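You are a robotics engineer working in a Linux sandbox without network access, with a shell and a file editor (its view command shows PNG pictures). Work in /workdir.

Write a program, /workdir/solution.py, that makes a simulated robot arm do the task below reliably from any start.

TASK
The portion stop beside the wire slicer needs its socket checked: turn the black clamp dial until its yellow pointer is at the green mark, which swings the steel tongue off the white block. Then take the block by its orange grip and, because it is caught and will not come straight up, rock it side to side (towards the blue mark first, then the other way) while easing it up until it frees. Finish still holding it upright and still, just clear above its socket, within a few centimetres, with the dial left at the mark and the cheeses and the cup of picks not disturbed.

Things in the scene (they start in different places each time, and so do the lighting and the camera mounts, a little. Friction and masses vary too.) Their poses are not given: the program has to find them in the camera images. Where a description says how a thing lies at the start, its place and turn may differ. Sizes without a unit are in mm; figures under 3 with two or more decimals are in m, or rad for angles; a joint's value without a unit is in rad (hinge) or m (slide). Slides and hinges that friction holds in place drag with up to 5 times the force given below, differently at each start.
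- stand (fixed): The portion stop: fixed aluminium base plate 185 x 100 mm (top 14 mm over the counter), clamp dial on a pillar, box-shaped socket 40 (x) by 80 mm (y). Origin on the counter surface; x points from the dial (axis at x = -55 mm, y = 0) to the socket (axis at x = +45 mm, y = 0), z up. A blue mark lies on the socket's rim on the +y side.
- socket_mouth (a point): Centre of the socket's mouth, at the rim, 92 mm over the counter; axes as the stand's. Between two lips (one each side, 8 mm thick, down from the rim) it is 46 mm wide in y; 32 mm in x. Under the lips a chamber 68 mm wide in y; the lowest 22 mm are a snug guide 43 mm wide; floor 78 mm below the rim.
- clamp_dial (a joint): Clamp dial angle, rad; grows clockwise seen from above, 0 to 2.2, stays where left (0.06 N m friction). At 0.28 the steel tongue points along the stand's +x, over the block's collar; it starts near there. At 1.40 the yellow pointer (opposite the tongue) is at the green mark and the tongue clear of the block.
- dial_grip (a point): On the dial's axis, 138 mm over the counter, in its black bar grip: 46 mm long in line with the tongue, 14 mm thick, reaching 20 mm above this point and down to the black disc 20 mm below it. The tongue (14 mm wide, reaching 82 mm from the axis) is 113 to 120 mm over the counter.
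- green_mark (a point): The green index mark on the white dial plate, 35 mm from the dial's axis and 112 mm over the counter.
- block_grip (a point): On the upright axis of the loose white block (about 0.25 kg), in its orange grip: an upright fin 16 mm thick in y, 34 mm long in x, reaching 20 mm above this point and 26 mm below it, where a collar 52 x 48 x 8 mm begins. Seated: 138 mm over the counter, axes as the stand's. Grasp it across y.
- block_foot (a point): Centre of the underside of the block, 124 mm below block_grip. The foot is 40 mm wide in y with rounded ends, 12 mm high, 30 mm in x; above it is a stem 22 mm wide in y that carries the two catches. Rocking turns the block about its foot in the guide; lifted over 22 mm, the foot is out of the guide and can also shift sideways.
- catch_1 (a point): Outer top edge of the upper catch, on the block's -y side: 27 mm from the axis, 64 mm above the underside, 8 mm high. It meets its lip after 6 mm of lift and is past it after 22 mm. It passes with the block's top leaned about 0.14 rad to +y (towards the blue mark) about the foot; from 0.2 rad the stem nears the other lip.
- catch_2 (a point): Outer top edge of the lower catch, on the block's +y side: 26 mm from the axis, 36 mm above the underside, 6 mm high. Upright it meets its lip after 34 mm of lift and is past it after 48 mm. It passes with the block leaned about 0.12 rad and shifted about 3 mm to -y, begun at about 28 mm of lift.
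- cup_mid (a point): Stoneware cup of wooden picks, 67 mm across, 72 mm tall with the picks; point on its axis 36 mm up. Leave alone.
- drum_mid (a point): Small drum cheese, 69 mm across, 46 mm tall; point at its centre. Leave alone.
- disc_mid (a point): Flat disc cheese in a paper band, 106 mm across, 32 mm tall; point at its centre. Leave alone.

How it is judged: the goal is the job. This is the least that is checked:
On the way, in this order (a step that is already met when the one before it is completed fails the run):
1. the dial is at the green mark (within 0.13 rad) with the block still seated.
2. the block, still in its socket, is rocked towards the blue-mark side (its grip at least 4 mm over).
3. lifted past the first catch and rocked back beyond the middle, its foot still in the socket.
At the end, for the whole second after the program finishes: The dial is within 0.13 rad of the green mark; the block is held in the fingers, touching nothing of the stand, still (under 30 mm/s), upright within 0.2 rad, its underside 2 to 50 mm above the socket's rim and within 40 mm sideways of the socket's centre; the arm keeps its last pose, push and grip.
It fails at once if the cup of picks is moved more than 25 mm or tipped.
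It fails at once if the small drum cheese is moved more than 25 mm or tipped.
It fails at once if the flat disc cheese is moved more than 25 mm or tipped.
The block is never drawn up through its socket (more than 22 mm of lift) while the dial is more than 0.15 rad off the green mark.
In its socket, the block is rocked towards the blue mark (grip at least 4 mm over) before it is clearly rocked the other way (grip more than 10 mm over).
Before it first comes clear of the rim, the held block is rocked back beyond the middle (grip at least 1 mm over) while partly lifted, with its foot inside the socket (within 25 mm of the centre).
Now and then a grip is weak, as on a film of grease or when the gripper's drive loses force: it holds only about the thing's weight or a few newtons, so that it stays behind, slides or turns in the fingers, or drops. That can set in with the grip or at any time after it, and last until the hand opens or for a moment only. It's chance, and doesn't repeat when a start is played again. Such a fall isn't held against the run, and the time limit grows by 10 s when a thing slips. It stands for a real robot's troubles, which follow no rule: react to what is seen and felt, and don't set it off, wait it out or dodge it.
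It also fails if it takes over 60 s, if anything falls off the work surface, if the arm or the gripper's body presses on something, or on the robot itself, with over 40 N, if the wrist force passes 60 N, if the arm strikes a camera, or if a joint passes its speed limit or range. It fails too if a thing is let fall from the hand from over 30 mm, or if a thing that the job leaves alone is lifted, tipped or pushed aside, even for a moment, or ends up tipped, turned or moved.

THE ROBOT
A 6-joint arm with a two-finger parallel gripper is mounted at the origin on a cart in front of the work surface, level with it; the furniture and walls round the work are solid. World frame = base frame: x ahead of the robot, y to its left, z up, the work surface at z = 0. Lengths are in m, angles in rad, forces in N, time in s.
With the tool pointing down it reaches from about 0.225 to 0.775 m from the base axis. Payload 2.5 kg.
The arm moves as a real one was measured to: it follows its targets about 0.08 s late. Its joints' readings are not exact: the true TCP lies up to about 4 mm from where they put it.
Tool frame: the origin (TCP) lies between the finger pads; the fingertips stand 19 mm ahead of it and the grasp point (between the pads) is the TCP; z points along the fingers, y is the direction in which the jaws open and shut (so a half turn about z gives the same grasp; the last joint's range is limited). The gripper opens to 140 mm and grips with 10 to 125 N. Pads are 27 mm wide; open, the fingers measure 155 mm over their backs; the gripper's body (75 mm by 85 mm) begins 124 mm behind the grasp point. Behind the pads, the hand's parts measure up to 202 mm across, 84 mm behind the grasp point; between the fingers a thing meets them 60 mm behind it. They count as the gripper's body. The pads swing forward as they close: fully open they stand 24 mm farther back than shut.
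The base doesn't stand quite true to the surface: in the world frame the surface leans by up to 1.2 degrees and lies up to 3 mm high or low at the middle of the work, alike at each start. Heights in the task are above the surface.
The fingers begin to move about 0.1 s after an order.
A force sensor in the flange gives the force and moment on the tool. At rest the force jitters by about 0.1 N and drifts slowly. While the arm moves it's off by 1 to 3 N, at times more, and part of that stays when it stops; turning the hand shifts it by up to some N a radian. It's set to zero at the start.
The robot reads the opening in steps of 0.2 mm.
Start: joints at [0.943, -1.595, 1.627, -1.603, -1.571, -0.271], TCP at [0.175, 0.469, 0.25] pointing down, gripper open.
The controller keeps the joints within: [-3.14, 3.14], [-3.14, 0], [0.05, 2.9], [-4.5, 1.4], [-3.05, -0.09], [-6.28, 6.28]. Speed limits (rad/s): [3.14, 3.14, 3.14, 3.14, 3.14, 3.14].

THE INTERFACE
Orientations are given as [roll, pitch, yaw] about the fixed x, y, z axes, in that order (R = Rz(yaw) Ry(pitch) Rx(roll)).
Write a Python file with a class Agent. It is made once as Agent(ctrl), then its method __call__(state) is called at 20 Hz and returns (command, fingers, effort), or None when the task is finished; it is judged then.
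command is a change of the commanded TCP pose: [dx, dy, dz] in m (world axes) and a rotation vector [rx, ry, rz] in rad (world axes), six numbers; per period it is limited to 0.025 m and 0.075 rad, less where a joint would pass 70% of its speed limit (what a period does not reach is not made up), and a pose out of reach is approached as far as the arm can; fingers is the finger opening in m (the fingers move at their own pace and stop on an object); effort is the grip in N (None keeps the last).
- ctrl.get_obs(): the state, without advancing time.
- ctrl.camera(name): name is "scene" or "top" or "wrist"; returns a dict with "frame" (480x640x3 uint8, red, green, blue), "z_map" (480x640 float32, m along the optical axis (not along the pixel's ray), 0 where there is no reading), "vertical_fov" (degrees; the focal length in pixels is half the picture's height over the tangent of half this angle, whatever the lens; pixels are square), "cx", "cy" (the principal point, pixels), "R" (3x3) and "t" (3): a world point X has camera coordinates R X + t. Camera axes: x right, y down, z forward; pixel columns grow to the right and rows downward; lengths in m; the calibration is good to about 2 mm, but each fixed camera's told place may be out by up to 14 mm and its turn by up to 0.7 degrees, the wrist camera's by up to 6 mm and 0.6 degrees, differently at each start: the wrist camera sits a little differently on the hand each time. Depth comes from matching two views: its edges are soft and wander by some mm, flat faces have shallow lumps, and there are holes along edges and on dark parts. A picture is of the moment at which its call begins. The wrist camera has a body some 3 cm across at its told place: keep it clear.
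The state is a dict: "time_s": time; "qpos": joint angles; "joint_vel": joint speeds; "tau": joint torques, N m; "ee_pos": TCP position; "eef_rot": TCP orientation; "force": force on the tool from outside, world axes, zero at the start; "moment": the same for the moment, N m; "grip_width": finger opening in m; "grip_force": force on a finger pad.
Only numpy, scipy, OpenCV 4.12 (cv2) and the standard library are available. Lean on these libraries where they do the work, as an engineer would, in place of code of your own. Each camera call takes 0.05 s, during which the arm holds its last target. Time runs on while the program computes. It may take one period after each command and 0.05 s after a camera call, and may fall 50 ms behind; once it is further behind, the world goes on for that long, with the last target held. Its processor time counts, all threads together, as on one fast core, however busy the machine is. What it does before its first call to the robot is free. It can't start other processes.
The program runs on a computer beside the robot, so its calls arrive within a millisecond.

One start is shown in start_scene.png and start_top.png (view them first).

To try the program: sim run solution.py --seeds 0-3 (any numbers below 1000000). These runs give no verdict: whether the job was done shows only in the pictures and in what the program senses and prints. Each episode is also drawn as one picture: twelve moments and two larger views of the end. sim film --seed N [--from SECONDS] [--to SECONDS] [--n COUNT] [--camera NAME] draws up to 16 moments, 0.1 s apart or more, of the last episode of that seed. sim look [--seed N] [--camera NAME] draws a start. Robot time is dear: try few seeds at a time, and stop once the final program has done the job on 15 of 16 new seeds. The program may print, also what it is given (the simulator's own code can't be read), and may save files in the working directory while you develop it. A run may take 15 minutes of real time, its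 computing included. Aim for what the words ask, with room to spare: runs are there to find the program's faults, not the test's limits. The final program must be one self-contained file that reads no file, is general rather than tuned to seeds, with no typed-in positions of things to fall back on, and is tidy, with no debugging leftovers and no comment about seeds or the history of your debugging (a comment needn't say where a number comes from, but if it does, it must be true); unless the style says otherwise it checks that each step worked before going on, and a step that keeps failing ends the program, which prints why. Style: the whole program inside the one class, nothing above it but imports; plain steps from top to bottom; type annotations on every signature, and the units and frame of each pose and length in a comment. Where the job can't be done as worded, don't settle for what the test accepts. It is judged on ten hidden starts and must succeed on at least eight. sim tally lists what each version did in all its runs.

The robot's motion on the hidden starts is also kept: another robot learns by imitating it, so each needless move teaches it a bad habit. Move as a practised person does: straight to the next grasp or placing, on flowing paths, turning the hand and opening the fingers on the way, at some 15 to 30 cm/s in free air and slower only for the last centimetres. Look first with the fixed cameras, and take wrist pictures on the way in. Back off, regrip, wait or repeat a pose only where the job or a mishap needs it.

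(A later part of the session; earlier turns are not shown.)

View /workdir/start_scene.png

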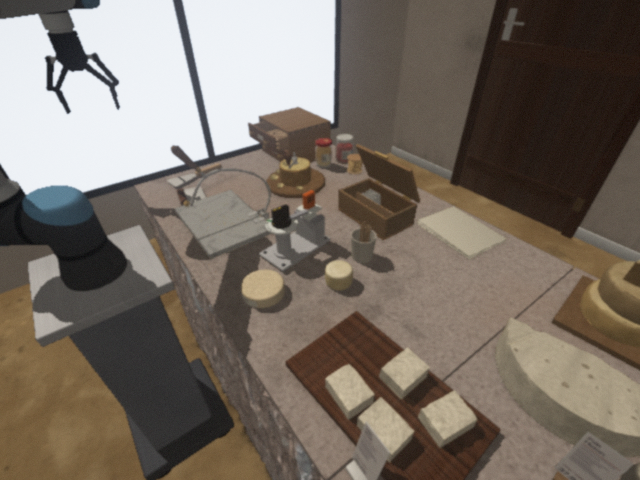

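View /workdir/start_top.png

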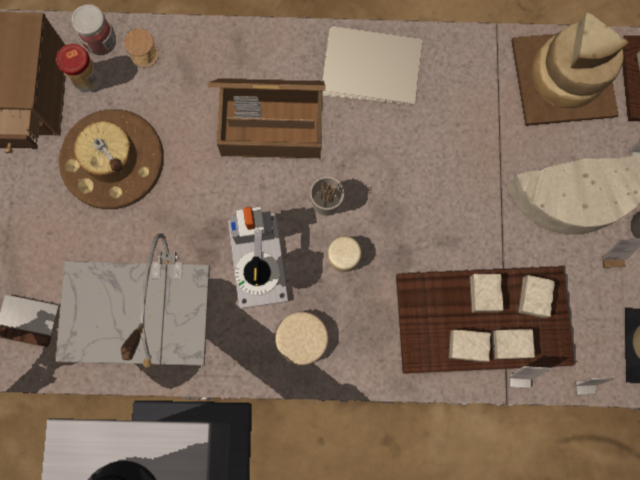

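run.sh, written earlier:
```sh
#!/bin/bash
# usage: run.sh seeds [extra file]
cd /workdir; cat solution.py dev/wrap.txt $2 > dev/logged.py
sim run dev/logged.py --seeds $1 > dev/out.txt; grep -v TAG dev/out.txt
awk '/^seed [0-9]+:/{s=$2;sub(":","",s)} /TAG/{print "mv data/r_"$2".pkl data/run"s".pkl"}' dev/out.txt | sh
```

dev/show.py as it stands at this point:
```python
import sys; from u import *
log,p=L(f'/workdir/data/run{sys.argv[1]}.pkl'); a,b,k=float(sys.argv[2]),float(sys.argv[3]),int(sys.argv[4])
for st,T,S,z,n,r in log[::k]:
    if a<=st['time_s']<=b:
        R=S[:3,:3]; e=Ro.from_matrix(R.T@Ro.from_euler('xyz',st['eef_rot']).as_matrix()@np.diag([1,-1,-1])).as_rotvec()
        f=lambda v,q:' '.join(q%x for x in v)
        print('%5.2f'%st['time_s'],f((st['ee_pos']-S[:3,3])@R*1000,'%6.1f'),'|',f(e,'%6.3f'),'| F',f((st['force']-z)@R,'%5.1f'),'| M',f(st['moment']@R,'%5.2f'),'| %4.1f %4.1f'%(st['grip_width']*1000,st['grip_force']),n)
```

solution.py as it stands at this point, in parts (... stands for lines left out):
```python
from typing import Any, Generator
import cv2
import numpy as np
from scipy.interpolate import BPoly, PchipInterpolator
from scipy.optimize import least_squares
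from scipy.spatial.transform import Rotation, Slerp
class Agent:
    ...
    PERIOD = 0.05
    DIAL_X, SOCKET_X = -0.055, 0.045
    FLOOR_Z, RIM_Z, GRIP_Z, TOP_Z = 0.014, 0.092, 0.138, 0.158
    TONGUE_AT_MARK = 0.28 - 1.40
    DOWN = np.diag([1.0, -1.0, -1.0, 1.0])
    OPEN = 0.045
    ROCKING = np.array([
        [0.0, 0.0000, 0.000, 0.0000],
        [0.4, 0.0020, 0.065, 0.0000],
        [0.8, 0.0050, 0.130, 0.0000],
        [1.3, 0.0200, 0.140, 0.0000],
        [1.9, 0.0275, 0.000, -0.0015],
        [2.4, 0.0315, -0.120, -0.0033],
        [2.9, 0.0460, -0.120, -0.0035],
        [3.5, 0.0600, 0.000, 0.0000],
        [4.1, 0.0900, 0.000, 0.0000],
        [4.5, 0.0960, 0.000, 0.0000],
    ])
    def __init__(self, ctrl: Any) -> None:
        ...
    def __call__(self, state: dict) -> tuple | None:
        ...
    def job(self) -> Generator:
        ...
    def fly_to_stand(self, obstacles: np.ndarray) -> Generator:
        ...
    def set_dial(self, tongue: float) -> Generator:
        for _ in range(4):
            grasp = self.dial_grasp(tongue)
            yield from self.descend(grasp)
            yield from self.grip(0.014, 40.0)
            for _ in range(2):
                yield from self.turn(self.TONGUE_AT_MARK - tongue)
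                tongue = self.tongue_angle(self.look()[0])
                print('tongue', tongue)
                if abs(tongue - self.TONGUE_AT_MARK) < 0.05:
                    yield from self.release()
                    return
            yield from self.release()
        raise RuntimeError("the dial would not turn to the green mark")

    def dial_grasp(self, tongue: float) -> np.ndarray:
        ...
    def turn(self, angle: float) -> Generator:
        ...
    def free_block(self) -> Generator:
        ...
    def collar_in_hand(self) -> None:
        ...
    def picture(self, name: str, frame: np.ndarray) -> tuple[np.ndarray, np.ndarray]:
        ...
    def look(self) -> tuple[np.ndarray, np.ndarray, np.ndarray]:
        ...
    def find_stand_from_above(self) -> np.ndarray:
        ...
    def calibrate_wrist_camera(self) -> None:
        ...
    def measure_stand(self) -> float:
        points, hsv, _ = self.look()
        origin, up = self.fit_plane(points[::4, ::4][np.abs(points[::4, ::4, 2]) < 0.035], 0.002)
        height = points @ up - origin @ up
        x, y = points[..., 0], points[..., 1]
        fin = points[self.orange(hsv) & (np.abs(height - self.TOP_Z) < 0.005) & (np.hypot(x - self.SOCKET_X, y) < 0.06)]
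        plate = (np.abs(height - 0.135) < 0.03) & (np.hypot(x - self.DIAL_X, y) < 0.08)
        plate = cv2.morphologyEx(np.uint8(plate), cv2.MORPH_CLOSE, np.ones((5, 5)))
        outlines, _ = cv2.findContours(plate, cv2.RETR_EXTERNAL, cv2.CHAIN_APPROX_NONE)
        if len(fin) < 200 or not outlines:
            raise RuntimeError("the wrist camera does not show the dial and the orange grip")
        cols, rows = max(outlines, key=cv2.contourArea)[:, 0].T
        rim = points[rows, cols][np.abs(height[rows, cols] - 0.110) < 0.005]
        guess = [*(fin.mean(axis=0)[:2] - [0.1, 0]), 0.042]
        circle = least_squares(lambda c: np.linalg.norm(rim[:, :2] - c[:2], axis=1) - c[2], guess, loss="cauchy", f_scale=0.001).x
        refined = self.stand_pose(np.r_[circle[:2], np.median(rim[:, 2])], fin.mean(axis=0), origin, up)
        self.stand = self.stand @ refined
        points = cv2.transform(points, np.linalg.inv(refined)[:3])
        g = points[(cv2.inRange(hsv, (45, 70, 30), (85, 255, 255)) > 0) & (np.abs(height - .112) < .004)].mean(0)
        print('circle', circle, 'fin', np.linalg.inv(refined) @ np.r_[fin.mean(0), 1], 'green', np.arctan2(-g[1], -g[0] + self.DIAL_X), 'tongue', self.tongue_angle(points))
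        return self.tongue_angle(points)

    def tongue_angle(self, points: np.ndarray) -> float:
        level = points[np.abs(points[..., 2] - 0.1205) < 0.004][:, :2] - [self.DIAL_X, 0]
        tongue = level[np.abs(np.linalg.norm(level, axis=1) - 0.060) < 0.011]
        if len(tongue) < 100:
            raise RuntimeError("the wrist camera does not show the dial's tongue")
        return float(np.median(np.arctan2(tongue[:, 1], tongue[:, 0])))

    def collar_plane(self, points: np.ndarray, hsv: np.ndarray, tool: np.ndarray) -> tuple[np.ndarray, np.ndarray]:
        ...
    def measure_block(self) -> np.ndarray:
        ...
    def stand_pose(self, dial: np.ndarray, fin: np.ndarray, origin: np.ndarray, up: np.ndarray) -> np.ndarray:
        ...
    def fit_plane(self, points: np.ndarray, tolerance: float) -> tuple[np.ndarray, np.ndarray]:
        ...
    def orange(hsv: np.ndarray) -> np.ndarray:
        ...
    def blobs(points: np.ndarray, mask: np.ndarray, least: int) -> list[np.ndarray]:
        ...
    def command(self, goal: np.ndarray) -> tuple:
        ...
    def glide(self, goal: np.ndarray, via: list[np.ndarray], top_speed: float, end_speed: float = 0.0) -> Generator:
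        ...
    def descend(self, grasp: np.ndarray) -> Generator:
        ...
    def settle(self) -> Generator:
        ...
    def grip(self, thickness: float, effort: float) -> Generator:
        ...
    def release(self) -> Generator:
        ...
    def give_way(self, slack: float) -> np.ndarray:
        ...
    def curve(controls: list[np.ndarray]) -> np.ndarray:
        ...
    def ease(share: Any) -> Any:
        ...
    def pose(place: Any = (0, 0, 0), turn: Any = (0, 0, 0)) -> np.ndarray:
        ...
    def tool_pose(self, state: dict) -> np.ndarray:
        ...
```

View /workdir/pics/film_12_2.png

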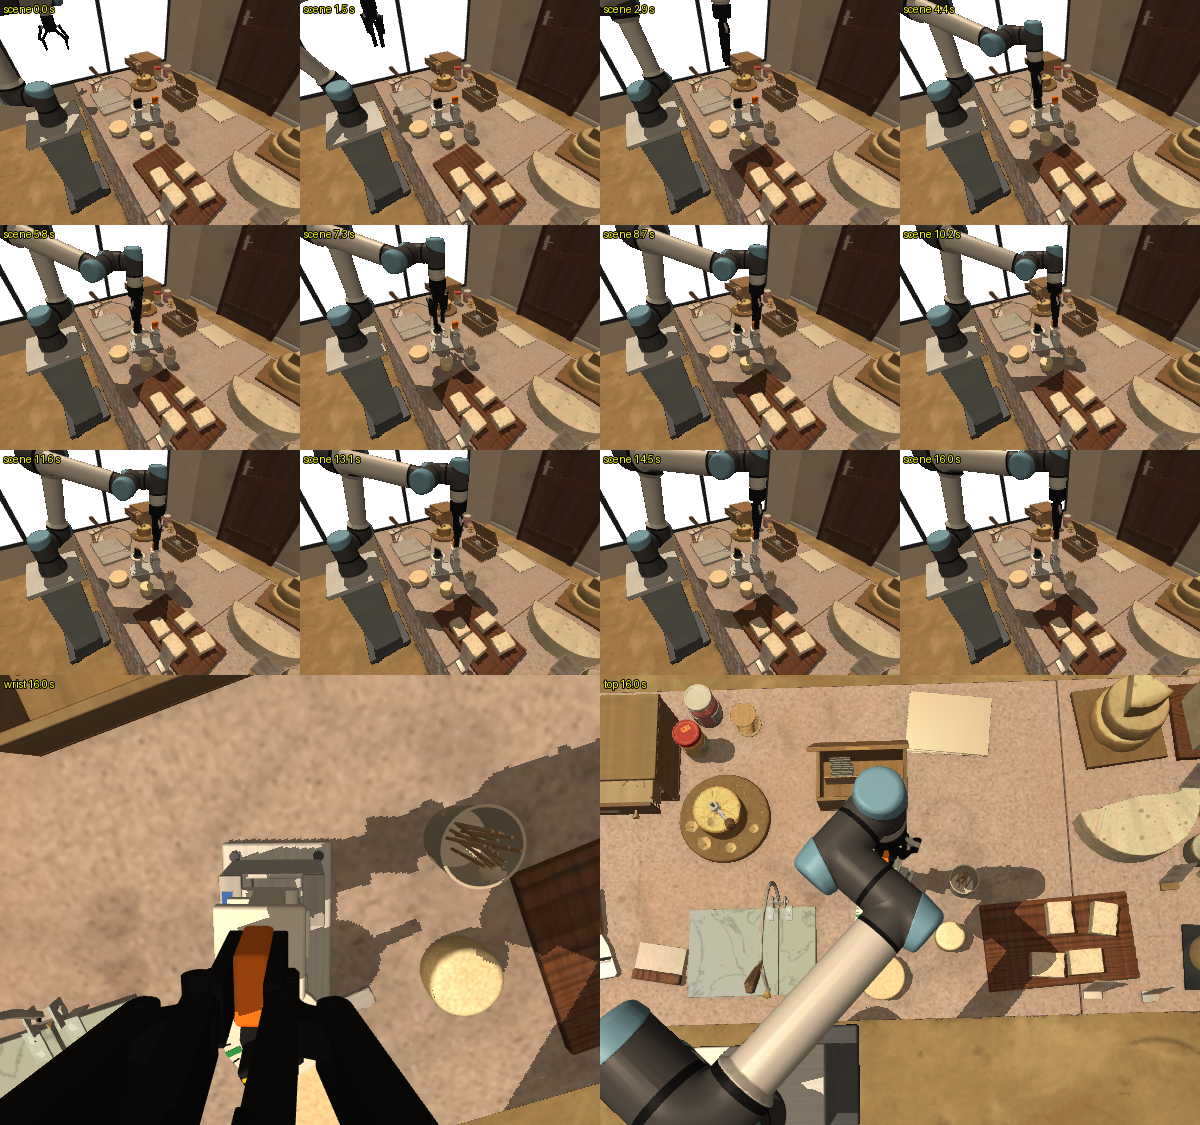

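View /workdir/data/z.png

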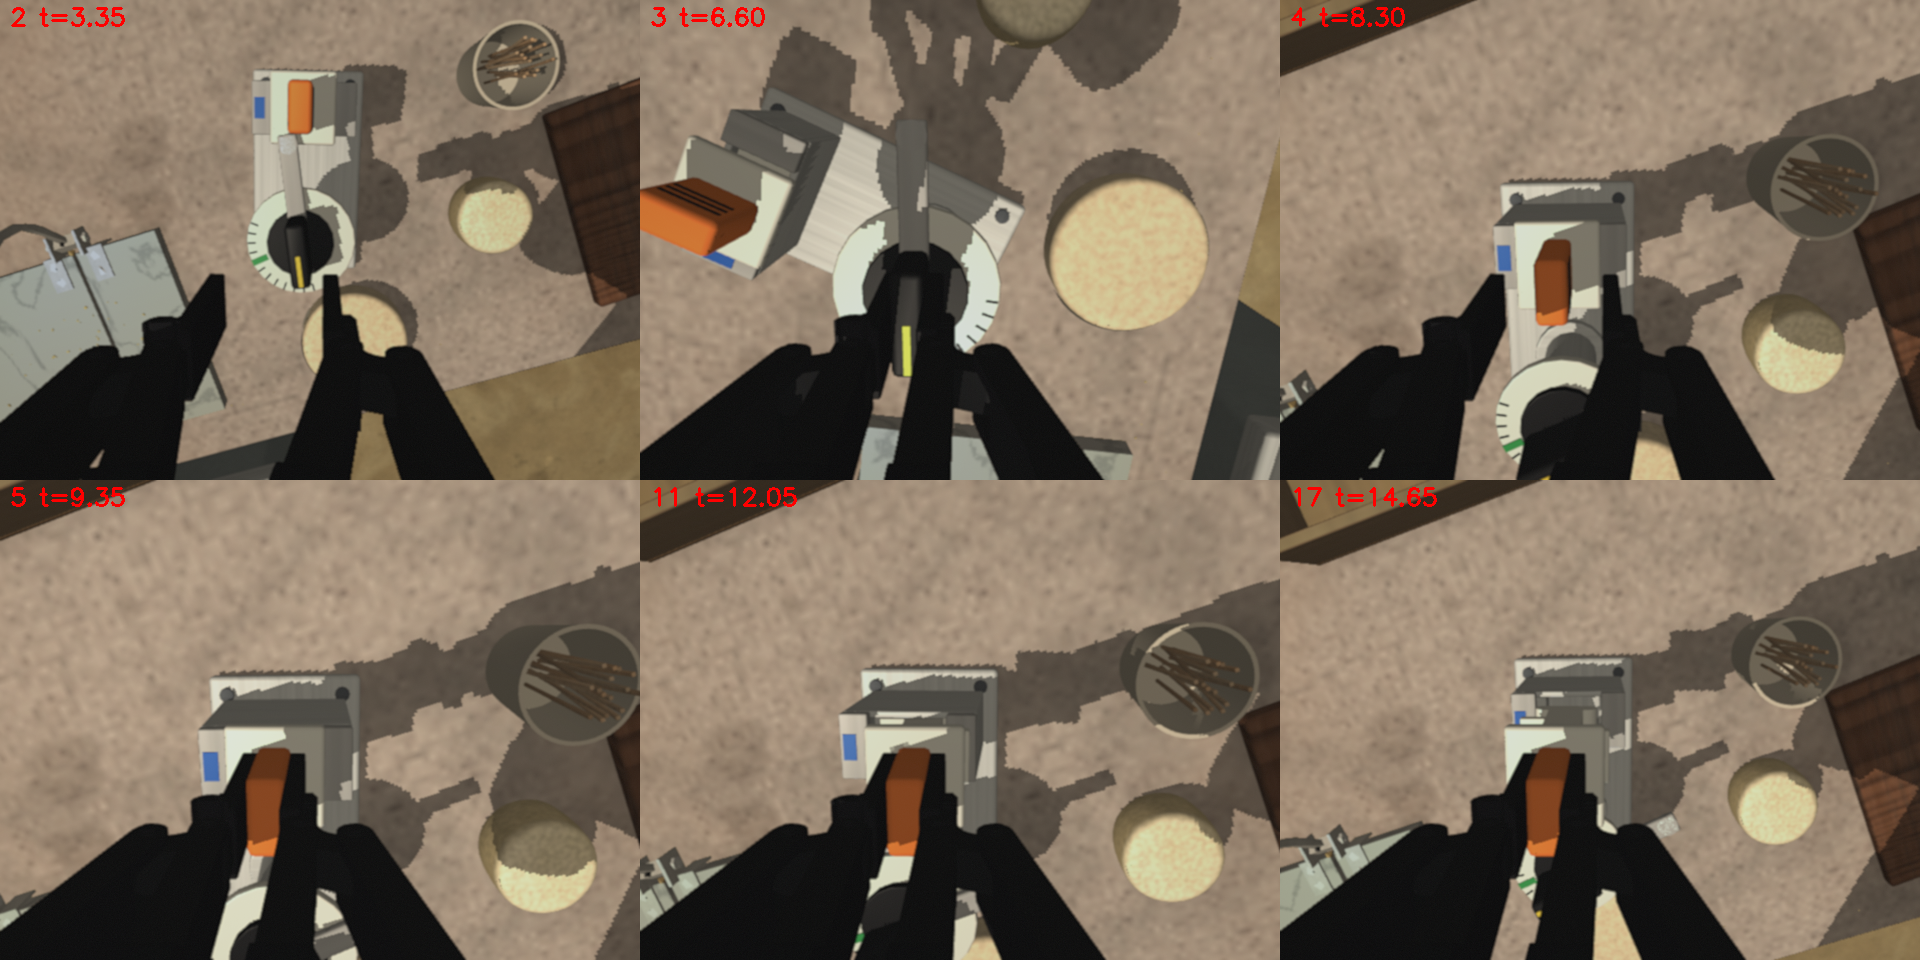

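```bash
cd /workdir; cat > solution.py <<'E'
from typing import Any, Generator

import cv2
import numpy as np
from numpy.typing import ArrayLike
from scipy.interpolate import BPoly, PchipInterpolator
from scipy.optimize import least_squares
from scipy.spatial.transform import Rotation, Slerp


class Agent:
    """Turns the clamp dial to its green mark, then rocks the block out of its socket.

    Units: m, rad, s, N. A pose is a 4x4 matrix. Frames:
      world   the robot's base.
      tool    at the TCP; z along the fingers, y the way the jaws move.
      stand   on the counter; x from dial to socket, y towards the blue mark, z up.
      seat    axes as the stand's; at the middle of the block's foot when it is seated.
    Steps that move the robot are generators that yield one command per period.
    """

    PERIOD = 0.05  # s
    TRIES = 5
    DIAL_X, SOCKET_X = -0.055, 0.045  # m, stand frame: the dial's and the socket's axis
    RIM_Z, PLATE_Z, TONGUE_Z = 0.092, 0.111, 0.120  # m, stand frame: top faces
    GRIP_Z, TOP_Z = 0.138, 0.158  # m, stand frame: grasp point and top of both grips
    TONGUE_AT_MARK = 0.28 - 1.40  # rad about the stand's z, from its x
    BAR, FIN = 0.014, 0.016  # m, thickness of the dial's grip and of the block's
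    FIN_TOP, FIN_HEIGHT = 0.020, 0.046  # m up the block's axis, from grasp point and from collar
    COLLAR_TO_FOOT = 0.092  # m down the block's axis, from collar top to middle of foot
    CATCH_ARM = 0.027  # m from the block's axis to the tip of a catch
    OPEN, AJAR = 0.045, 0.030  # m between the pads
    DOWN = np.diag([1.0, -1.0, -1.0, 1.0])  # pose of the tool pointing down a frame's z

    # The block's way out. Columns: time (s); the foot's place x, y, z (m) and the block's
    # rotation vector (rad), seat frame. A turn about -x leans it towards the blue mark.
    WAY_OUT = np.array([
        [0.0, 0, 0.0000, 0.0000, 0.000, 0, 0],
        [0.4, 0, 0.0000, 0.0020, -0.065, 0, 0],
        [0.8, 0, 0.0000, 0.0050, -0.130, 0, 0],  # upper catch in line with the mouth
        [1.3, 0, 0.0000, 0.0200, -0.140, 0, 0],  # upper catch through
        [1.9, 0, -0.0015, 0.0275, 0.000, 0, 0],
        [2.4, 0, -0.0033, 0.0315, 0.120, 0, 0],  # lower catch in line with the mouth
        [2.9, 0, -0.0035, 0.0460, 0.120, 0, 0],  # lower catch through
        [3.5, 0, 0.0000, 0.0600, 0.000, 0, 0],  # foot in line with the mouth
        [4.0, 0, 0.0000, 0.0910, 0.000, 0, 0],
        [4.3, 0, 0.0000, 0.0980, 0.000, 0, 0],  # underside 20 mm over the rim
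    ])

    def __init__(self, ctrl: Any) -> None:
        self.ctrl = ctrl
        self.rng = np.random.default_rng(0)
        self.way_out = PchipInterpolator(self.WAY_OUT[:, 0], self.WAY_OUT[:, 1:])
        self.state = ctrl.get_obs()
        self.target = self.tool_pose(self.state)  # commanded tool pose, world frame
        self.speed = 0.0  # m/s of the commanded TCP
        self.fingers, self.effort = self.OPEN, 20.0  # m, N
        self.force_zero = np.zeros(3)  # N, world frame: the reading with nothing touched
        self.camera_error = np.zeros(3)  # m, tool frame: seen minus true place
        self.stand = np.eye(4)  # pose, world frame; set by the cameras
        self.seat = np.eye(4)  # pose, world frame; set on taking hold of the block
        self.reach = 0.0  # m along the tool's z from the TCP to the held block's foot
        self.phase = 0.0  # s along WAY_OUT
        self.astray = np.zeros(6)  # m and rad, seat frame: the block's offset from WAY_OUT
        self.given = np.zeros(3)  # m, world frame: how far the hand has given way to the socket
        self.steps = self.job()

    def __call__(self, state: dict) -> tuple[np.ndarray, float, float] | None:
        self.state = state
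        try:
            return next(self.steps, None)
        except RuntimeError as reason:
            print(f"Stopped: {reason}.")
            return None

    # ---------------------------------------------------------------- the job

    def job(self) -> Generator:
        obstacles = self.find_stand()
        self.calibrate_wrist_camera()
        yield from self.go_over_dial(obstacles)
        tongue = self.measure_stand()
        yield from self.set_dial(tongue)
        yield from self.go_over_block()
        yield from self.take_block()
        yield from self.free_block()
        print("Done: the dial is at the mark and the block is held clear of its socket.")

    def go_over_dial(self, obstacles: np.ndarray) -> Generator:
        """Takes the lowest arc that clears the obstacles (points, m, world frame)."""
        goal = self.stand @ self.pose([self.DIAL_X, 0, self.TOP_Z + 0.11]) @ self.DOWN  # world frame
        start, end = self.target[:3, 3], goal[:3, 3]
        for height in np.arange(end[2] + 0.04, 0.65, 0.02):  # m, world frame
            via = [np.r_[(0.6 * start + 0.4 * end)[:2], height], np.r_[end[:2], height]]
            path = self.curve([start, *via, end])[::4, None]
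            # The TCP stays 0.06 m above everything within 0.09 m sideways.
            near = np.linalg.norm(path[..., :2] - obstacles[:, :2], axis=-1) < 0.09
            if not np.any(near & (path[..., 2] < obstacles[:, 2] + 0.06)):
                yield from self.glide(goal, via, 0.29, end_speed=0.15)
                return
        raise RuntimeError("there is no clear way to the dial")

    def set_dial(self, tongue: float) -> Generator:
        """Turns the tongue from its angle (rad, stand frame) until the pointer is at the mark."""
        grasp = [self.DIAL_X, 0, self.GRIP_Z + 0.008]  # m, stand frame: fingertips clear of the disc
        for _ in range(self.TRIES):
            yield from self.descend(self.stand @ self.pose(grasp, [0, 0, tongue]) @ self.DOWN)
            if (yield from self.grip(self.BAR)):
                yield from self.turn_dial(self.TONGUE_AT_MARK - tongue)
            yield from self.release(self.OPEN)
            tongue = self.tongue_angle(self.look()[0])
            if abs(tongue - self.TONGUE_AT_MARK) < 0.06:
                return
            print("The dial is not at the mark; taking it again.")
        raise RuntimeError("the dial would not turn to the green mark")

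    def turn_dial(self, angle: float) -> Generator:
        """Turns the hand by the angle (rad about the stand's z); breaks off if the grip gives."""
        count = int((0.25 + abs(angle)) / self.PERIOD)
        for share in np.diff(self.ease(np.linspace(0, 1, count + 1))):
            if not self.holds(self.BAR) or np.linalg.norm(self.push()) > 30:
                break
            turned = self.target @ self.pose(turn=[0, 0, -angle * share])  # world frame
            yield self.command(self.pose(self.give_way(4.0)) @ turned)
        yield from self.stay(1)

    def go_over_block(self) -> Generator:
        """Hops from the dial to just above the orange grip, turning the hand on the way."""
        goal = self.stand @ self.pose([self.SOCKET_X, 0, self.TOP_Z + 0.025]) @ self.DOWN  # world frame
        up = self.stand[:3, 2]
        via = [self.target[:3, 3] + 0.06 * up, goal[:3, 3] + 0.035 * up]  # m, world frame
        yield from self.glide(goal, via, 0.18, end_speed=0.08)

    def take_block(self) -> Generator:
        """From just above the orange grip: looks, comes down its axis and closes on it."""
        for _ in range(self.TRIES):
            yield from self.descend(self.stand @ self.measure_block() @ self.DOWN)
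            if (yield from self.grip(self.FIN)):
                self.reach = self.measure_hold()[0]
                return
            print("The hold on the block is not firm; taking it again.")
            yield from self.release(self.OPEN)
            yield from self.stay(2)
        raise RuntimeError("the fingers get no firm hold on the orange grip")

    def free_block(self) -> Generator:
        """Rocks the seated, held block out, renewing the hold if it fails on the way."""
        self.seat = self.foot_pose()
        self.seat[:3, :3] = self.stand[:3, :3]
        for tries_left in reversed(range(self.TRIES)):
            trouble = yield from self.rock_out()
            if trouble is None:
                return
            yield from self.set_down()
            if not tries_left:
                raise RuntimeError(f"the block would not come out: it {trouble}")
            print(f"The block {trouble}; taking it again.")
            if not self.empty():
                yield from self.renew_hold()
            if self.empty():
                yield from self.go_over_fallen_block()
                yield from self.take_block()

    def rock_out(self) -> Generator:
        """Follows WAY_OUT, watching and feeling the block. Returns what went wrong, or None."""
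        self.join_way(rising=True)
        slips = unseen = strained = 0  # slips seen; periods without a picture; periods under strain
        while True:
            arrived = self.phase >= self.WAY_OUT[-1, 0]
            if arrived:
                yield from self.stay(3)
            strain = np.linalg.norm(self.push())
            strained += strain > 8
            if not self.holds(self.FIN):
                return "came loose in the fingers"
            if strain > 22 or strained > 25:
                return "snagged"
            if arrived or strain > 8 or unseen >= (2 if slips else 6):
                unseen = 0
                reach, tilt = self.measure_hold()
                if abs(reach - self.reach) > 0.0012:  # m along the tool's z
                    slips += 1
                    self.reach, self.effort = reach, 110.0
                    if slips == 3:
                        return "keeps sliding in the fingers"
                    self.join_way(rising=True)
                elif arrived:
                    return None if tilt < 0.15 else "turned in the fingers"
            unseen += 1
            yield self.follow_way(0.0 if strain > 8 else self.PERIOD)

    def set_down(self) -> Generator:
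        """Takes the block back along WAY_OUT until it is seated, rests on something or is lost."""
        self.join_way(rising=False)
        for period in range(120):
            if self.empty():
                return
            if period % 2 == 0:
                reach = self.measure_hold()[0]
                if abs(reach - self.reach) > 0.0008:  # m along the tool's z
                    self.reach = reach
                    self.join_way(rising=False)
            push = self.push()
            sideways = np.linalg.norm(push[:2])
            if push[2] > max(8, sideways) or (self.phase == 0 and not self.astray.any()):
                return
            yield self.follow_way(-self.PERIOD * (0.5 if sideways > 8 else 2))
        raise RuntimeError("the block is jammed in its socket")

    def renew_hold(self) -> Generator:
        """Opens only so far that the resting block cannot topple, slides down it and closes."""
        slid = self.reach - (self.FIN_HEIGHT - self.FIN_TOP + self.COLLAR_TO_FOOT)  # m along the tool's z
        yield from self.release(self.AJAR)
        yield from self.glide(self.target @ self.pose([0, 0, slid]), [], 0.1)
        yield from self.grip(self.FIN)
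        self.reach = self.measure_hold()[0]

    def go_over_fallen_block(self) -> Generator:
        """Lines the open hand up just above a block that has dropped back into the socket."""
        yield from self.release(self.OPEN)
        yield from self.stay(3)
        above = self.pose([0, 0, self.FIN_TOP + 0.025])  # m up the block's axis from its grasp point
        yield from self.glide(self.stand @ self.measure_block() @ above @ self.DOWN, [], 0.15)

    # ---------------------------------------------------------------- guiding the held block

    def foot_pose(self) -> np.ndarray:
        """Commanded pose of the held block at the middle of its foot, world frame."""
        return self.target @ self.pose([0, 0, self.reach]) @ self.DOWN

    def join_way(self, rising: bool) -> None:
        """Picks the point of WAY_OUT that suits the block's present lift."""
        foot = np.linalg.inv(self.seat) @ self.foot_pose()  # seat frame
        now = np.r_[foot[:3, 3], Rotation.from_matrix(foot[:3, :3]).as_rotvec()]
        phases = np.linspace(0, self.WAY_OUT[-1, 0], 200)
        lifts, leans = self.way_out(phases)[:, 2:4].T
        lift = now[2]  # m, seat frame
        if rising:  # A catch that lies on the rim must not be levered into it by the change of lean.
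            lift += self.CATCH_ARM * abs(now[3] - np.interp(lift, lifts, leans))
        self.phase = float(np.interp(lift, lifts, phases))
        self.astray = now - self.way_out(self.phase)
        self.given = np.zeros(3)

    def follow_way(self, advance: float) -> tuple[np.ndarray, float, float]:
        """One period's move: back onto WAY_OUT first, then along it by the advance (s)."""
        # The offset shrinks by at most 0.002 m and 0.02 rad a period.
        periods = max(np.linalg.norm(self.astray[:3]) / 0.002, np.linalg.norm(self.astray[3:]) / 0.02, 1)
        self.astray *= 1 - 1 / periods
        if periods == 1:
            self.phase = float(np.clip(self.phase + advance, 0, self.WAY_OUT[-1, 0]))
        self.given += self.give_way(2.5)
        place, turn = np.split(self.way_out(self.phase) + self.astray, 2)  # seat frame
        foot = self.pose(self.given) @ self.seat @ self.pose(place, turn)  # world frame
        return self.command(foot @ self.pose([0, 0, self.reach]) @ self.DOWN)

    # ---------------------------------------------------------------- seeing

    def find_stand(self) -> np.ndarray:
        """Places the stand roughly from the top camera. Returns tall things' points (m, world frame)."""
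        points, hsv = self.picture("top", np.eye(4))
        counter, up = self.fit_plane(points[np.abs(points[..., 2]) < 0.05], 0.004, "the counter")
        height = points @ up - counter @ up  # m over the counter
        level = (height > 0.10) & (height < 0.175)
        dials = self.blobs(points, level & (hsv[..., 2] < 80), 100)
        fins = self.blobs(points, level & (height > 0.135) & self.orange(hsv), 25)
        pairs = [(dial, fin) for dial in dials for fin in fins]
        misfits = [abs(np.linalg.norm((fin - dial)[:2]) - (self.SOCKET_X - self.DIAL_X)) for dial, fin in pairs]
        if min(misfits, default=np.inf) > 0.02:  # m off the spacing of dial and socket
            raise RuntimeError("the top camera does not show the dial beside the orange grip")
        self.stand = self.stand_pose(*pairs[np.argmin(misfits)], counter, up)
        return points[::2, ::2][height[::2, ::2] > 0.17]

    def calibrate_wrist_camera(self) -> None:
        """Finds the wrist camera's mounting error from where it sees the fully open pads."""
        points, _ = self.picture("wrist", self.target)  # m, tool frame
        points = points[(np.abs(points[..., 0]) < 0.025) & (np.abs(points[..., 2] + 0.02) < 0.03)]
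        errors = []
        for side in (-1, 1):
            corner = [0.0135, side * self.state["grip_width"] / 2, 0.019 - 0.024]  # m, tool frame: pad's tip
            finger = (points - corner)[np.abs(points[:, 1] - corner[1]) < 0.015]
            if len(finger) < 200:
                raise RuntimeError("the wrist camera does not show the fingers")
            across = np.median(finger[:, 1])
            pad = finger[np.abs(finger[:, 1] - across) < 0.0007]
            errors.append([np.percentile(finger[:, 0], 90), across, np.percentile(pad[:, 2], 99)])
        self.camera_error = np.mean(errors, axis=0)

    def measure_stand(self) -> float:
        """Corrects the stand's pose from the wrist. Returns the tongue's angle (rad, stand frame)."""
        points, hsv, _ = self.look()  # m, in the rough stand frame, as are all lengths here
        sparse = points[::4, ::4]
        counter, up = self.fit_plane(sparse[np.abs(sparse[..., 2]) < 0.035], 0.002, "the counter")
        x, y, height = points[..., 0], points[..., 1], points @ up - counter @ up
        fin = points[self.orange(hsv) & (np.abs(height - self.TOP_Z) < 0.005) & (np.hypot(x - self.SOCKET_X, y) < 0.06)]
        dial = (np.abs(height - 0.135) < 0.03) & (np.hypot(x - self.DIAL_X, y) < 0.08)
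        dial = cv2.morphologyEx(np.uint8(dial), cv2.MORPH_CLOSE, np.ones((5, 5)))
        outlines, _ = cv2.findContours(dial, cv2.RETR_EXTERNAL, cv2.CHAIN_APPROX_NONE)
        if len(fin) < 200 or not outlines:
            raise RuntimeError("the wrist camera does not show the dial and the orange grip")
        cols, rows = max(outlines, key=cv2.contourArea)[:, 0].T
        edge = points[rows, cols][np.abs(height[rows, cols] - self.PLATE_Z) < 0.005]
        if len(edge) < 50:
            raise RuntimeError("the wrist camera does not show the edge of the dial plate")

        def misfit(circle: np.ndarray) -> np.ndarray:
            return np.linalg.norm(edge[:, :2] - circle[:2], axis=1) - circle[2]

        fin = fin.mean(axis=0)
        guess = [fin[0] + self.DIAL_X - self.SOCKET_X, fin[1], 0.04]  # the plate's centre and radius
        centre = least_squares(misfit, guess, loss="cauchy", f_scale=0.001).x[:2]
        correction = self.stand_pose(np.r_[centre, np.median(edge[:, 2])], fin, counter, up)
        self.stand = self.stand @ correction
        return self.tongue_angle(cv2.transform(points, np.linalg.inv(correction)[:3]))

    def tongue_angle(self, points: np.ndarray) -> float:
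        """The tongue's direction (rad about z, from x) among the points (m), all in the stand frame."""
        level = points[np.abs(points[..., 2] - self.TONGUE_Z - 0.001) < 0.0045][:, :2] - [self.DIAL_X, 0]
        tongue = level[np.abs(np.linalg.norm(level, axis=1) - 0.060) < 0.011]  # between plate and collar
        if len(tongue) < 100:
            raise RuntimeError("the wrist camera does not show the dial's tongue")
        return float(np.median(np.arctan2(tongue[:, 1], tongue[:, 0])))

    def measure_block(self) -> np.ndarray:
        """Pose of the free block at its grasp point, stand frame."""
        points, hsv, tool = self.look()
        collar, axis = self.collar_plane(points, hsv, tool)
        if axis[2] < np.cos(0.7):
            raise RuntimeError("the block has fallen over")
        if axis[2] > np.cos(0.03):  # upright, as far as the camera can tell
            axis = np.array([0.0, 0.0, 1.0])
        lean = Rotation.align_vectors([axis], [[0, 0, 1]])[0]
        fin = lean.inv().apply(points[self.orange(hsv)] - collar)  # m from the collar, block's axes
        top = fin[(np.abs(fin[:, 2] - self.FIN_HEIGHT) < 0.004) & (np.linalg.norm(fin[:, :2], axis=1) < 0.05)]
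        if len(top) < 50:
            raise RuntimeError("the wrist camera does not show the orange grip at the socket")
        middle = np.percentile(top[:, :2], [2, 98], axis=0).mean(axis=0)
        return self.pose(collar, lean.as_rotvec()) @ self.pose([*middle, self.FIN_HEIGHT - self.FIN_TOP])

    def measure_hold(self) -> tuple[float, float]:
        """The held block's reach (m from the TCP to its foot) and its tilt (rad, stand frame)."""
        points, hsv, tool = self.look()
        collar, axis = self.collar_plane(points, hsv, tool)
        return float((tool[:3, 3] - collar) @ axis + self.COLLAR_TO_FOOT), float(np.arccos(min(axis[2], 1)))

    def collar_plane(self, points: np.ndarray, hsv: np.ndarray, tool: np.ndarray) -> tuple[np.ndarray, np.ndarray]:
        """A point (m) on the collar's top and its normal; these, points and tool pose in the stand frame."""
        x, y, z = cv2.split(points)
        over_socket = (np.abs(x - self.SOCKET_X) < 0.045) & (np.abs(y) < 0.07) & (z > self.RIM_Z + 0.008)
        white = points[over_socket & ~self.orange(hsv) & (hsv[..., 2] > 45)]
        return self.fit_plane(white[(white - tool[:3, 3]) @ tool[:3, 2] > 0.014], 0.0015, "the block at the socket")

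    def look(self) -> tuple[np.ndarray, np.ndarray, np.ndarray]:
        """A calibrated wrist picture: points (m, stand frame), colours, tool pose (stand frame)."""
        tool = self.tool_pose(self.ctrl.get_obs())
        points, hsv = self.picture("wrist", self.pose(tool[:3, :3] @ self.camera_error) @ self.stand)
        return points, hsv, np.linalg.inv(self.stand) @ tool

    def picture(self, name: str, frame: np.ndarray) -> tuple[np.ndarray, np.ndarray]:
        """Each pixel's point (m, NaN without depth) in the frame (a world pose), and its HSV colour."""
        shot = self.ctrl.camera(name)
        depth = np.where(shot["z_map"] > 0, shot["z_map"], np.float32(np.nan))
        rows, cols = depth.shape
        focal = rows / 2 / np.tan(np.radians(shot["vertical_fov"]) / 2)  # pixels
        right = np.float32((np.arange(cols) - shot["cx"]) / focal)
        down = np.float32((np.arange(rows) - shot["cy"]) / focal)[:, None]
        view = np.eye(4)  # pose of the world in the camera's frame
        view[:3, :3], view[:3, 3] = shot["R"], shot["t"]
        points = cv2.transform(cv2.merge([right * depth, down * depth, depth]), np.linalg.inv(view @ frame)[:3])
        return points, cv2.cvtColor(shot["frame"], cv2.COLOR_RGB2HSV)

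    def stand_pose(self, dial: np.ndarray, fin: np.ndarray, counter: np.ndarray, up: np.ndarray) -> np.ndarray:
        """The stand's pose from points (m) on the dial's axis, block's axis and counter, in their frame."""
        left = np.cross(up, fin - dial)
        left /= np.linalg.norm(left)
        under_dial = self.pose(dial - ((dial - counter) @ up) * up)
        under_dial[:3, :3] = np.c_[np.cross(left, up), left, up]
        return under_dial @ self.pose([-self.DIAL_X, 0, 0])

    def fit_plane(self, points: np.ndarray, tolerance: float, what: str) -> tuple[np.ndarray, np.ndarray]:
        """Centre and upward normal of the main plane among the points (RANSAC; m, in their frame)."""
        if len(points) < 100:
            raise RuntimeError(f"the camera does not show {what}")
        points = np.float64(points[::len(points) // 1500 + 1])
        a, b, c = points[self.rng.integers(len(points), size=(3, 100))]
        normals = np.cross(b - a, c - a) + [0, 0, 1e-12]
        normals /= np.linalg.norm(normals, axis=1, keepdims=True)
        fits = np.abs(points @ normals.T - np.sum(a * normals, axis=1)) < tolerance
        inliers = fits[:, fits.sum(axis=0).argmax()]
        for _ in range(3):
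            centre = points[inliers].mean(axis=0)
            normal = np.linalg.svd(points[inliers] - centre, full_matrices=False)[2][2]
            inliers = np.abs((points - centre) @ normal) < tolerance
        return centre, normal * np.sign(normal[2])

    @staticmethod
    def orange(hsv: np.ndarray) -> np.ndarray:
        return cv2.inRange(hsv, (0, 130, 45), (24, 255, 255)) > 0

    @staticmethod
    def blobs(points: np.ndarray, mask: np.ndarray, least_pixels: int) -> list[np.ndarray]:
        """Centres (m, in the points' frame) of the mask's connected patches."""
        count, labels, stats, _ = cv2.connectedComponentsWithStats(np.uint8(mask))
        points, labels = points[mask], labels[mask]
        return [points[labels == i].mean(axis=0) for i in range(1, count) if stats[i, cv2.CC_STAT_AREA] >= least_pixels]

    # ---------------------------------------------------------------- gripping and feeling

    def grip(self, thickness: float) -> Generator:
        """Closes gently, centres by feel, then squeezes. Returns whether that thickness (m) is held."""
        self.fingers, self.effort = 0.0, 15.0
        yield from self.stay(2)
        self.force_zero = np.array(self.state["force"])
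        closed = 0  # periods
        for _ in range(20):
            yield self.command(self.pose(self.give_way(2.0)) @ self.target)
            if self.state["grip_width"] < thickness + 0.003 or self.state["grip_force"] > 10:
                self.effort = 50.0
                closed += 1
            if closed >= 3 and self.holds(thickness):
                return True
            if closed >= 8:
                break
        return False

    def release(self, opening: float) -> Generator:
        """Opens to the given width (m); goes on as soon as the pads are clear of either grip."""
        self.fingers = opening
        for _ in range(40):
            yield self.command(self.target)
            if self.state["grip_width"] > self.AJAR - 0.002 and self.state["grip_force"] < 1:
                return
        raise RuntimeError("the fingers do not open")

    def holds(self, thickness: float) -> bool:
        """Whether the pads press firmly on a thing of that thickness (m)."""
        return abs(self.state["grip_width"] - thickness) < 0.004 and self.state["grip_force"] > 20

    def empty(self) -> bool:
        return self.state["grip_width"] < 0.6 * self.FIN

    def push(self) -> np.ndarray:
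        """The force (N, world frame) that has come onto the tool since the fingers last closed."""
        return self.state["force"] - self.force_zero

    def give_way(self, slack: float) -> np.ndarray:
        """One period's shift (m, world frame) that relieves a sideways push beyond the slack (N)."""
        sideways = self.push() * [1, 1, 0]
        size = max(np.linalg.norm(sideways), slack)
        return sideways / size * min(3e-5 * (size - slack), 0.001)

    # ---------------------------------------------------------------- moving

    def descend(self, grasp: np.ndarray) -> Generator:
        """Curves onto the axis of the grasp (a tool pose, world frame) and comes down it."""
        here, there, axis = self.target[:3, 3], grasp[:3, 3], grasp[:3, 2]
        back = ((here - there) @ axis) * axis  # m, world frame
        yield from self.glide(grasp, [here - 0.25 * back, there + 0.6 * back, there + 0.3 * back], 0.16)

    def glide(self, goal: np.ndarray, via: list[np.ndarray], top_speed: float, end_speed: float = 0.0) -> Generator:
        """Moves to the goal pose on a curve shaped by the via points (m, world frame); speeds in m/s."""
        path = self.curve([self.target[:3, 3], *via, goal[:3, 3]])
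        along = np.r_[0, np.cumsum(np.linalg.norm(np.diff(path, axis=0), axis=1) + 1e-9)]  # m of path
        ends = Rotation.from_matrix([self.target[:3, :3], goal[:3, :3]])
        turning = Slerp([0, 1], ends)
        length = max(along[-1], 0.19 * (ends[1] * ends[0].inv()).magnitude())  # m; 1 rad counts as 0.19 m
        free_force = np.array(self.state["force"])
        done = 0.0
        while done < 1:
            if np.linalg.norm(self.state["force"] - free_force) > 25:
                raise RuntimeError("the hand ran into something")
            braking = np.sqrt(end_speed**2 + 2 * 0.3 * length * (1 - done))  # at 0.3 m/s^2
            self.speed = min(top_speed, self.speed + 0.7 * self.PERIOD, braking)
            done = min(1.0, done + self.speed * self.PERIOD / length)
            place = [np.interp(done * along[-1], along, coordinate) for coordinate in path.T]
            yield self.command(self.pose(place, turning(self.ease(done)).as_rotvec()))
        self.speed = end_speed

    def stay(self, periods: int) -> Generator:
        for _ in range(periods):
            yield self.command(self.target)

    def command(self, goal: np.ndarray) -> tuple[np.ndarray, float, float]:
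        """The command that takes the target to the goal (a tool pose, world frame) in one period."""
        turn = Rotation.from_matrix(goal[:3, :3] @ self.target[:3, :3].T).as_rotvec()
        change = np.r_[goal[:3, 3] - self.target[:3, 3], turn]
        self.target = goal
        return change, self.fingers, self.effort

    def tool_pose(self, state: dict) -> np.ndarray:
        """The tool's pose as the joints tell it, world frame."""
        return self.pose(state["ee_pos"], Rotation.from_euler("xyz", state["eef_rot"]).as_rotvec())

    @staticmethod
    def pose(place: ArrayLike = (0, 0, 0), turn: ArrayLike = (0, 0, 0)) -> np.ndarray:
        """A pose from a place (m) and a rotation vector (rad), in their frame."""
        matrix = np.eye(4)
        matrix[:3, :3], matrix[:3, 3] = Rotation.from_rotvec(turn).as_matrix(), place
        return matrix

    @staticmethod
    def curve(controls: list[np.ndarray]) -> np.ndarray:
        """Points along the Bezier curve of the control points (m, in their frame)."""
        return BPoly(np.array(controls)[:, None], [0, 1])(np.linspace(0, 1, 161))

    @staticmethod
    def ease(share: float | np.ndarray) -> float | np.ndarray:
        """Maps 0..1 onto 0..1 with a soft start and end."""
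        return np.clip(share * share * (3 - 2 * share), 0, 1)
E
cat > dev/wrap.txt <<'E'


import pickle as _pk
_Base = Agent
class _C:
    def __init__(s, c): s.c = c; s.f = None
    def get_obs(s): return s.c.get_obs()
    def put(s, k, x): _pk.dump((k, x), s.f); s.f.flush()
    def camera(s, n):
        st = s.c.get_obs(); r = s.c.camera(n)
        if s.f is None:
            s.tag = int(abs(r['t'][0]) * 1e6); print('TAG', s.tag); s.f = open('/workdir/data/r_%d.pkl' % s.tag, 'wb')
        s.put(1, (n, st, r)); return r
class Agent(_Base):
    def __init__(s, c):
        s._h = []; super().__init__(_C(c))
    def __call__(s, st):
        try:
            r = super().__call__(st)
        except Exception:
            import traceback; print(traceback.format_exc()); r = None
        g = s.steps; names = []
        while g is not None and hasattr(g, 'gi_code'): names.append(g.gi_code.co_name); g = g.gi_yieldfrom
        if r is not None: r = s._fault(st, r, names)
        s.ctrl.put(0, (st, s.target.copy(), s.stand.copy(), s.force_zero.copy(), '/'.join(names[1:]) + ' ph %.2f reach %.1f' % (s.phase, s.reach * 1e3), r))
        if r is None:
            print('reach', ' '.join(s._h))
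            foot = np.linalg.inv(s.stand) @ s.tool_pose(st) @ [0, 0, s.reach + .006, 1]
            print('END t=%.1f' % st['time_s'], 'underside rel. mouth', ((foot[:3] - [.045, 0, .092]) * 1e3).round(1), 'track err', (np.abs(s.tool_pose(st) - s.target).max()).round(4), 'cal', (s.camera_error * 1e3).round(1))
        return r
    def _fault(s, st, r, names): return r
    def tongue_angle(s, p):
        a = super().tongue_angle(p); print('dial %.3f' % (.28 - a)); return a
    def measure_block(s):
        b = super().measure_block(); print('%.2f block' % s.state['time_s'], (b[:3, 3] * 1e3).round(1), b[:3, 2].round(2)); return b
    def measure_hold(s):
        r = super().measure_hold(); s._h.append('%.1f' % (r[0] * 1e3 - 118)); return r
E
cat >> dev/u.py <<'E'
def LR(n):
    out=([],[]); f=open(f'/workdir/data/run{n}.pkl','rb')
    try:
        while True:
            k,x=pickle.load(f); out[k].append(x)
    except Exception: return out
E
sed -i "s|L(f'/workdir/data/run{sys.argv\[1\]}.pkl')|LR(sys.argv[1])|" dev/show.py dev/pics.py
df -h /workdir | tail -1; dev/run.sh 4-9
```

```text
/dev/vda        252G  1.9G   80G   3% /
seed 4: ran (15.0 s)
  peaks (forces smoothed over 0.04 s; joint_speed as a share of its limit): {'wrist_N': 4.21, 'joint_speed': 0.43}
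  printed:
    dial 0.323
    dial 1.381
    7.50 block [ 4.720e+01 -1.000e-01  1.407e+02] [0. 0. 1.]
    Done: the dial is at the mark and the block is held clear of its socket.
    reach 0.1 0.1 -0.1 -0.0 -0.1 0.2 0.0 -0.1 0.1 0.2 -0.1 -0.1 0.2 0.1 -0.1 -0.0
    END t=13.7 underside rel. mouth [ 2.  -0.  22.3] track err 0.0007 cal [ 1.3  0.8 -0.8]
seed 5: ran (18.05 s)
  peaks (forces smoothed over 0.04 s; joint_speed as a share of its limit): {'wrist_N': 8.05, 'joint_speed': 0.41}
  printed:
    dial 0.094
    dial 1.396
    7.90 block [ 46.9   0.7 139.8] [0. 0. 1.]
    The block keeps sliding in the fingers; taking it again.
    Done: the dial is at the mark and the block is held clear of its socket.
    reach 0.1 -0.0 0.2 2.3 5.2 7.5 8.0 8.3 8.5 8.6 0.0 0.2 -0.1 -0.2 -0.2 0.1 0.0 0.1 -0.2 -0.1 -0.0 -0.0 0.1 0.1 0.1 0.0
    END t=16.7 underside rel. mouth [ 1.7  0.8 21.5] track err 0.0006 cal [ 4.7  2.4 -2.1]
seed 6: ran (15.9 s)
  peaks (forces smoothed over 0.04 s; joint_speed as a share of its limit): {'wrist_N': 7.19, 'joint_speed': 0.41}
  printed:
    dial 0.239
    dial 1.382
    7.85 block [ 47.1  -0.  140.9] [0. 0. 1.]
    Done: the dial is at the mark and the block is held clear of its socket.
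    reach -0.1 -0.0 0.0 -0.1 -0.1 0.0 0.1 0.0 -0.0 -0.0 -0.0 0.1 0.0 0.3 -0.2 4.5 4.8 4.7 4.6
    END t=14.6 underside rel. mouth [ 2.   0.1 22.8] track err 0.0006 cal [-0.3  2.5 -8. ]
seed 7: ran (14.85 s)
  peaks (forces smoothed over 0.04 s; joint_speed as a share of its limit): {'wrist_N': 8.17, 'joint_speed': 0.42}
  printed:
    dial 0.486
    dial 1.371
    7.35 block [ 47.4   0.4 141. ] [0. 0. 1.]
    Done: the dial is at the mark and the block is held clear of its socket.
    reach 0.0 0.1 -0.0 -0.1 0.1 0.0 -0.1 0.0 0.1 -0.0 -0.0 -0.0 0.1 -0.0 -0.1 0.0
    END t=13.5 underside rel. mouth [ 2.2  0.5 22.8] track err 0.0005 cal [-0.3 -0.6 -4.9]
seed 8: ran (15.15 s)
  peaks (forces smoothed over 0.04 s; joint_speed as a share of its limit): {'wrist_N': 14.25, 'joint_speed': 0.39}
  printed:
    dial 0.339
    dial 1.385
    7.65 block [ 46.7   1.4 140.9] [0. 0. 1.]
    Done: the dial is at the mark and the block is held clear of its socket.
    reach -0.2 -0.1 -0.3 -0.1 -0.2 -0.2 -0.1 -0.1 -0.1 -0.1 -0.1 -0.1 -0.3 -0.3 -0.1 -0.3
    END t=13.8 underside rel. mouth [ 1.5  1.6 22.8] track err 0.0006 cal [-1.3 -1.1 -4.7]
seed 9: ran (15.3 s)
  peaks (forces smoothed over 0.04 s; joint_speed as a share of its limit): {'wrist_N': 6.77, 'joint_speed': 0.4}
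  printed:
    dial 0.380
    dial 1.402
    7.80 block [ 46.2   0.4 139.6] [0. 0. 1.]
    Done: the dial is at the mark and the block is held clear of its socket.
    reach -0.2 -0.2 -0.1 -0.2 -0.1 -0.2 -0.2 -0.2 -0.2 -0.0 -0.2 -0.1 -0.2 -0.1 -0.1 -0.2
    END t=13.9 underside rel. mouth [ 1.1  0.5 21.6] track err 0.0004 cal [ 0.6  3.2 -5.7]
seed 4 drawn, picture: /workdir/pics/film_18_4.png
seed 5 drawn, picture: /workdir/pics/film_18_5.png
seed 6 drawn, picture: /workdir/pics/film_18_6.png
seed 7 drawn, picture: /workdir/pics/film_18_7.png
seed 8 drawn, picture: /workdir/pics/film_18_8.png
seed 9 drawn, picture: /workdir/pics/film_18_9.png
6 run
```

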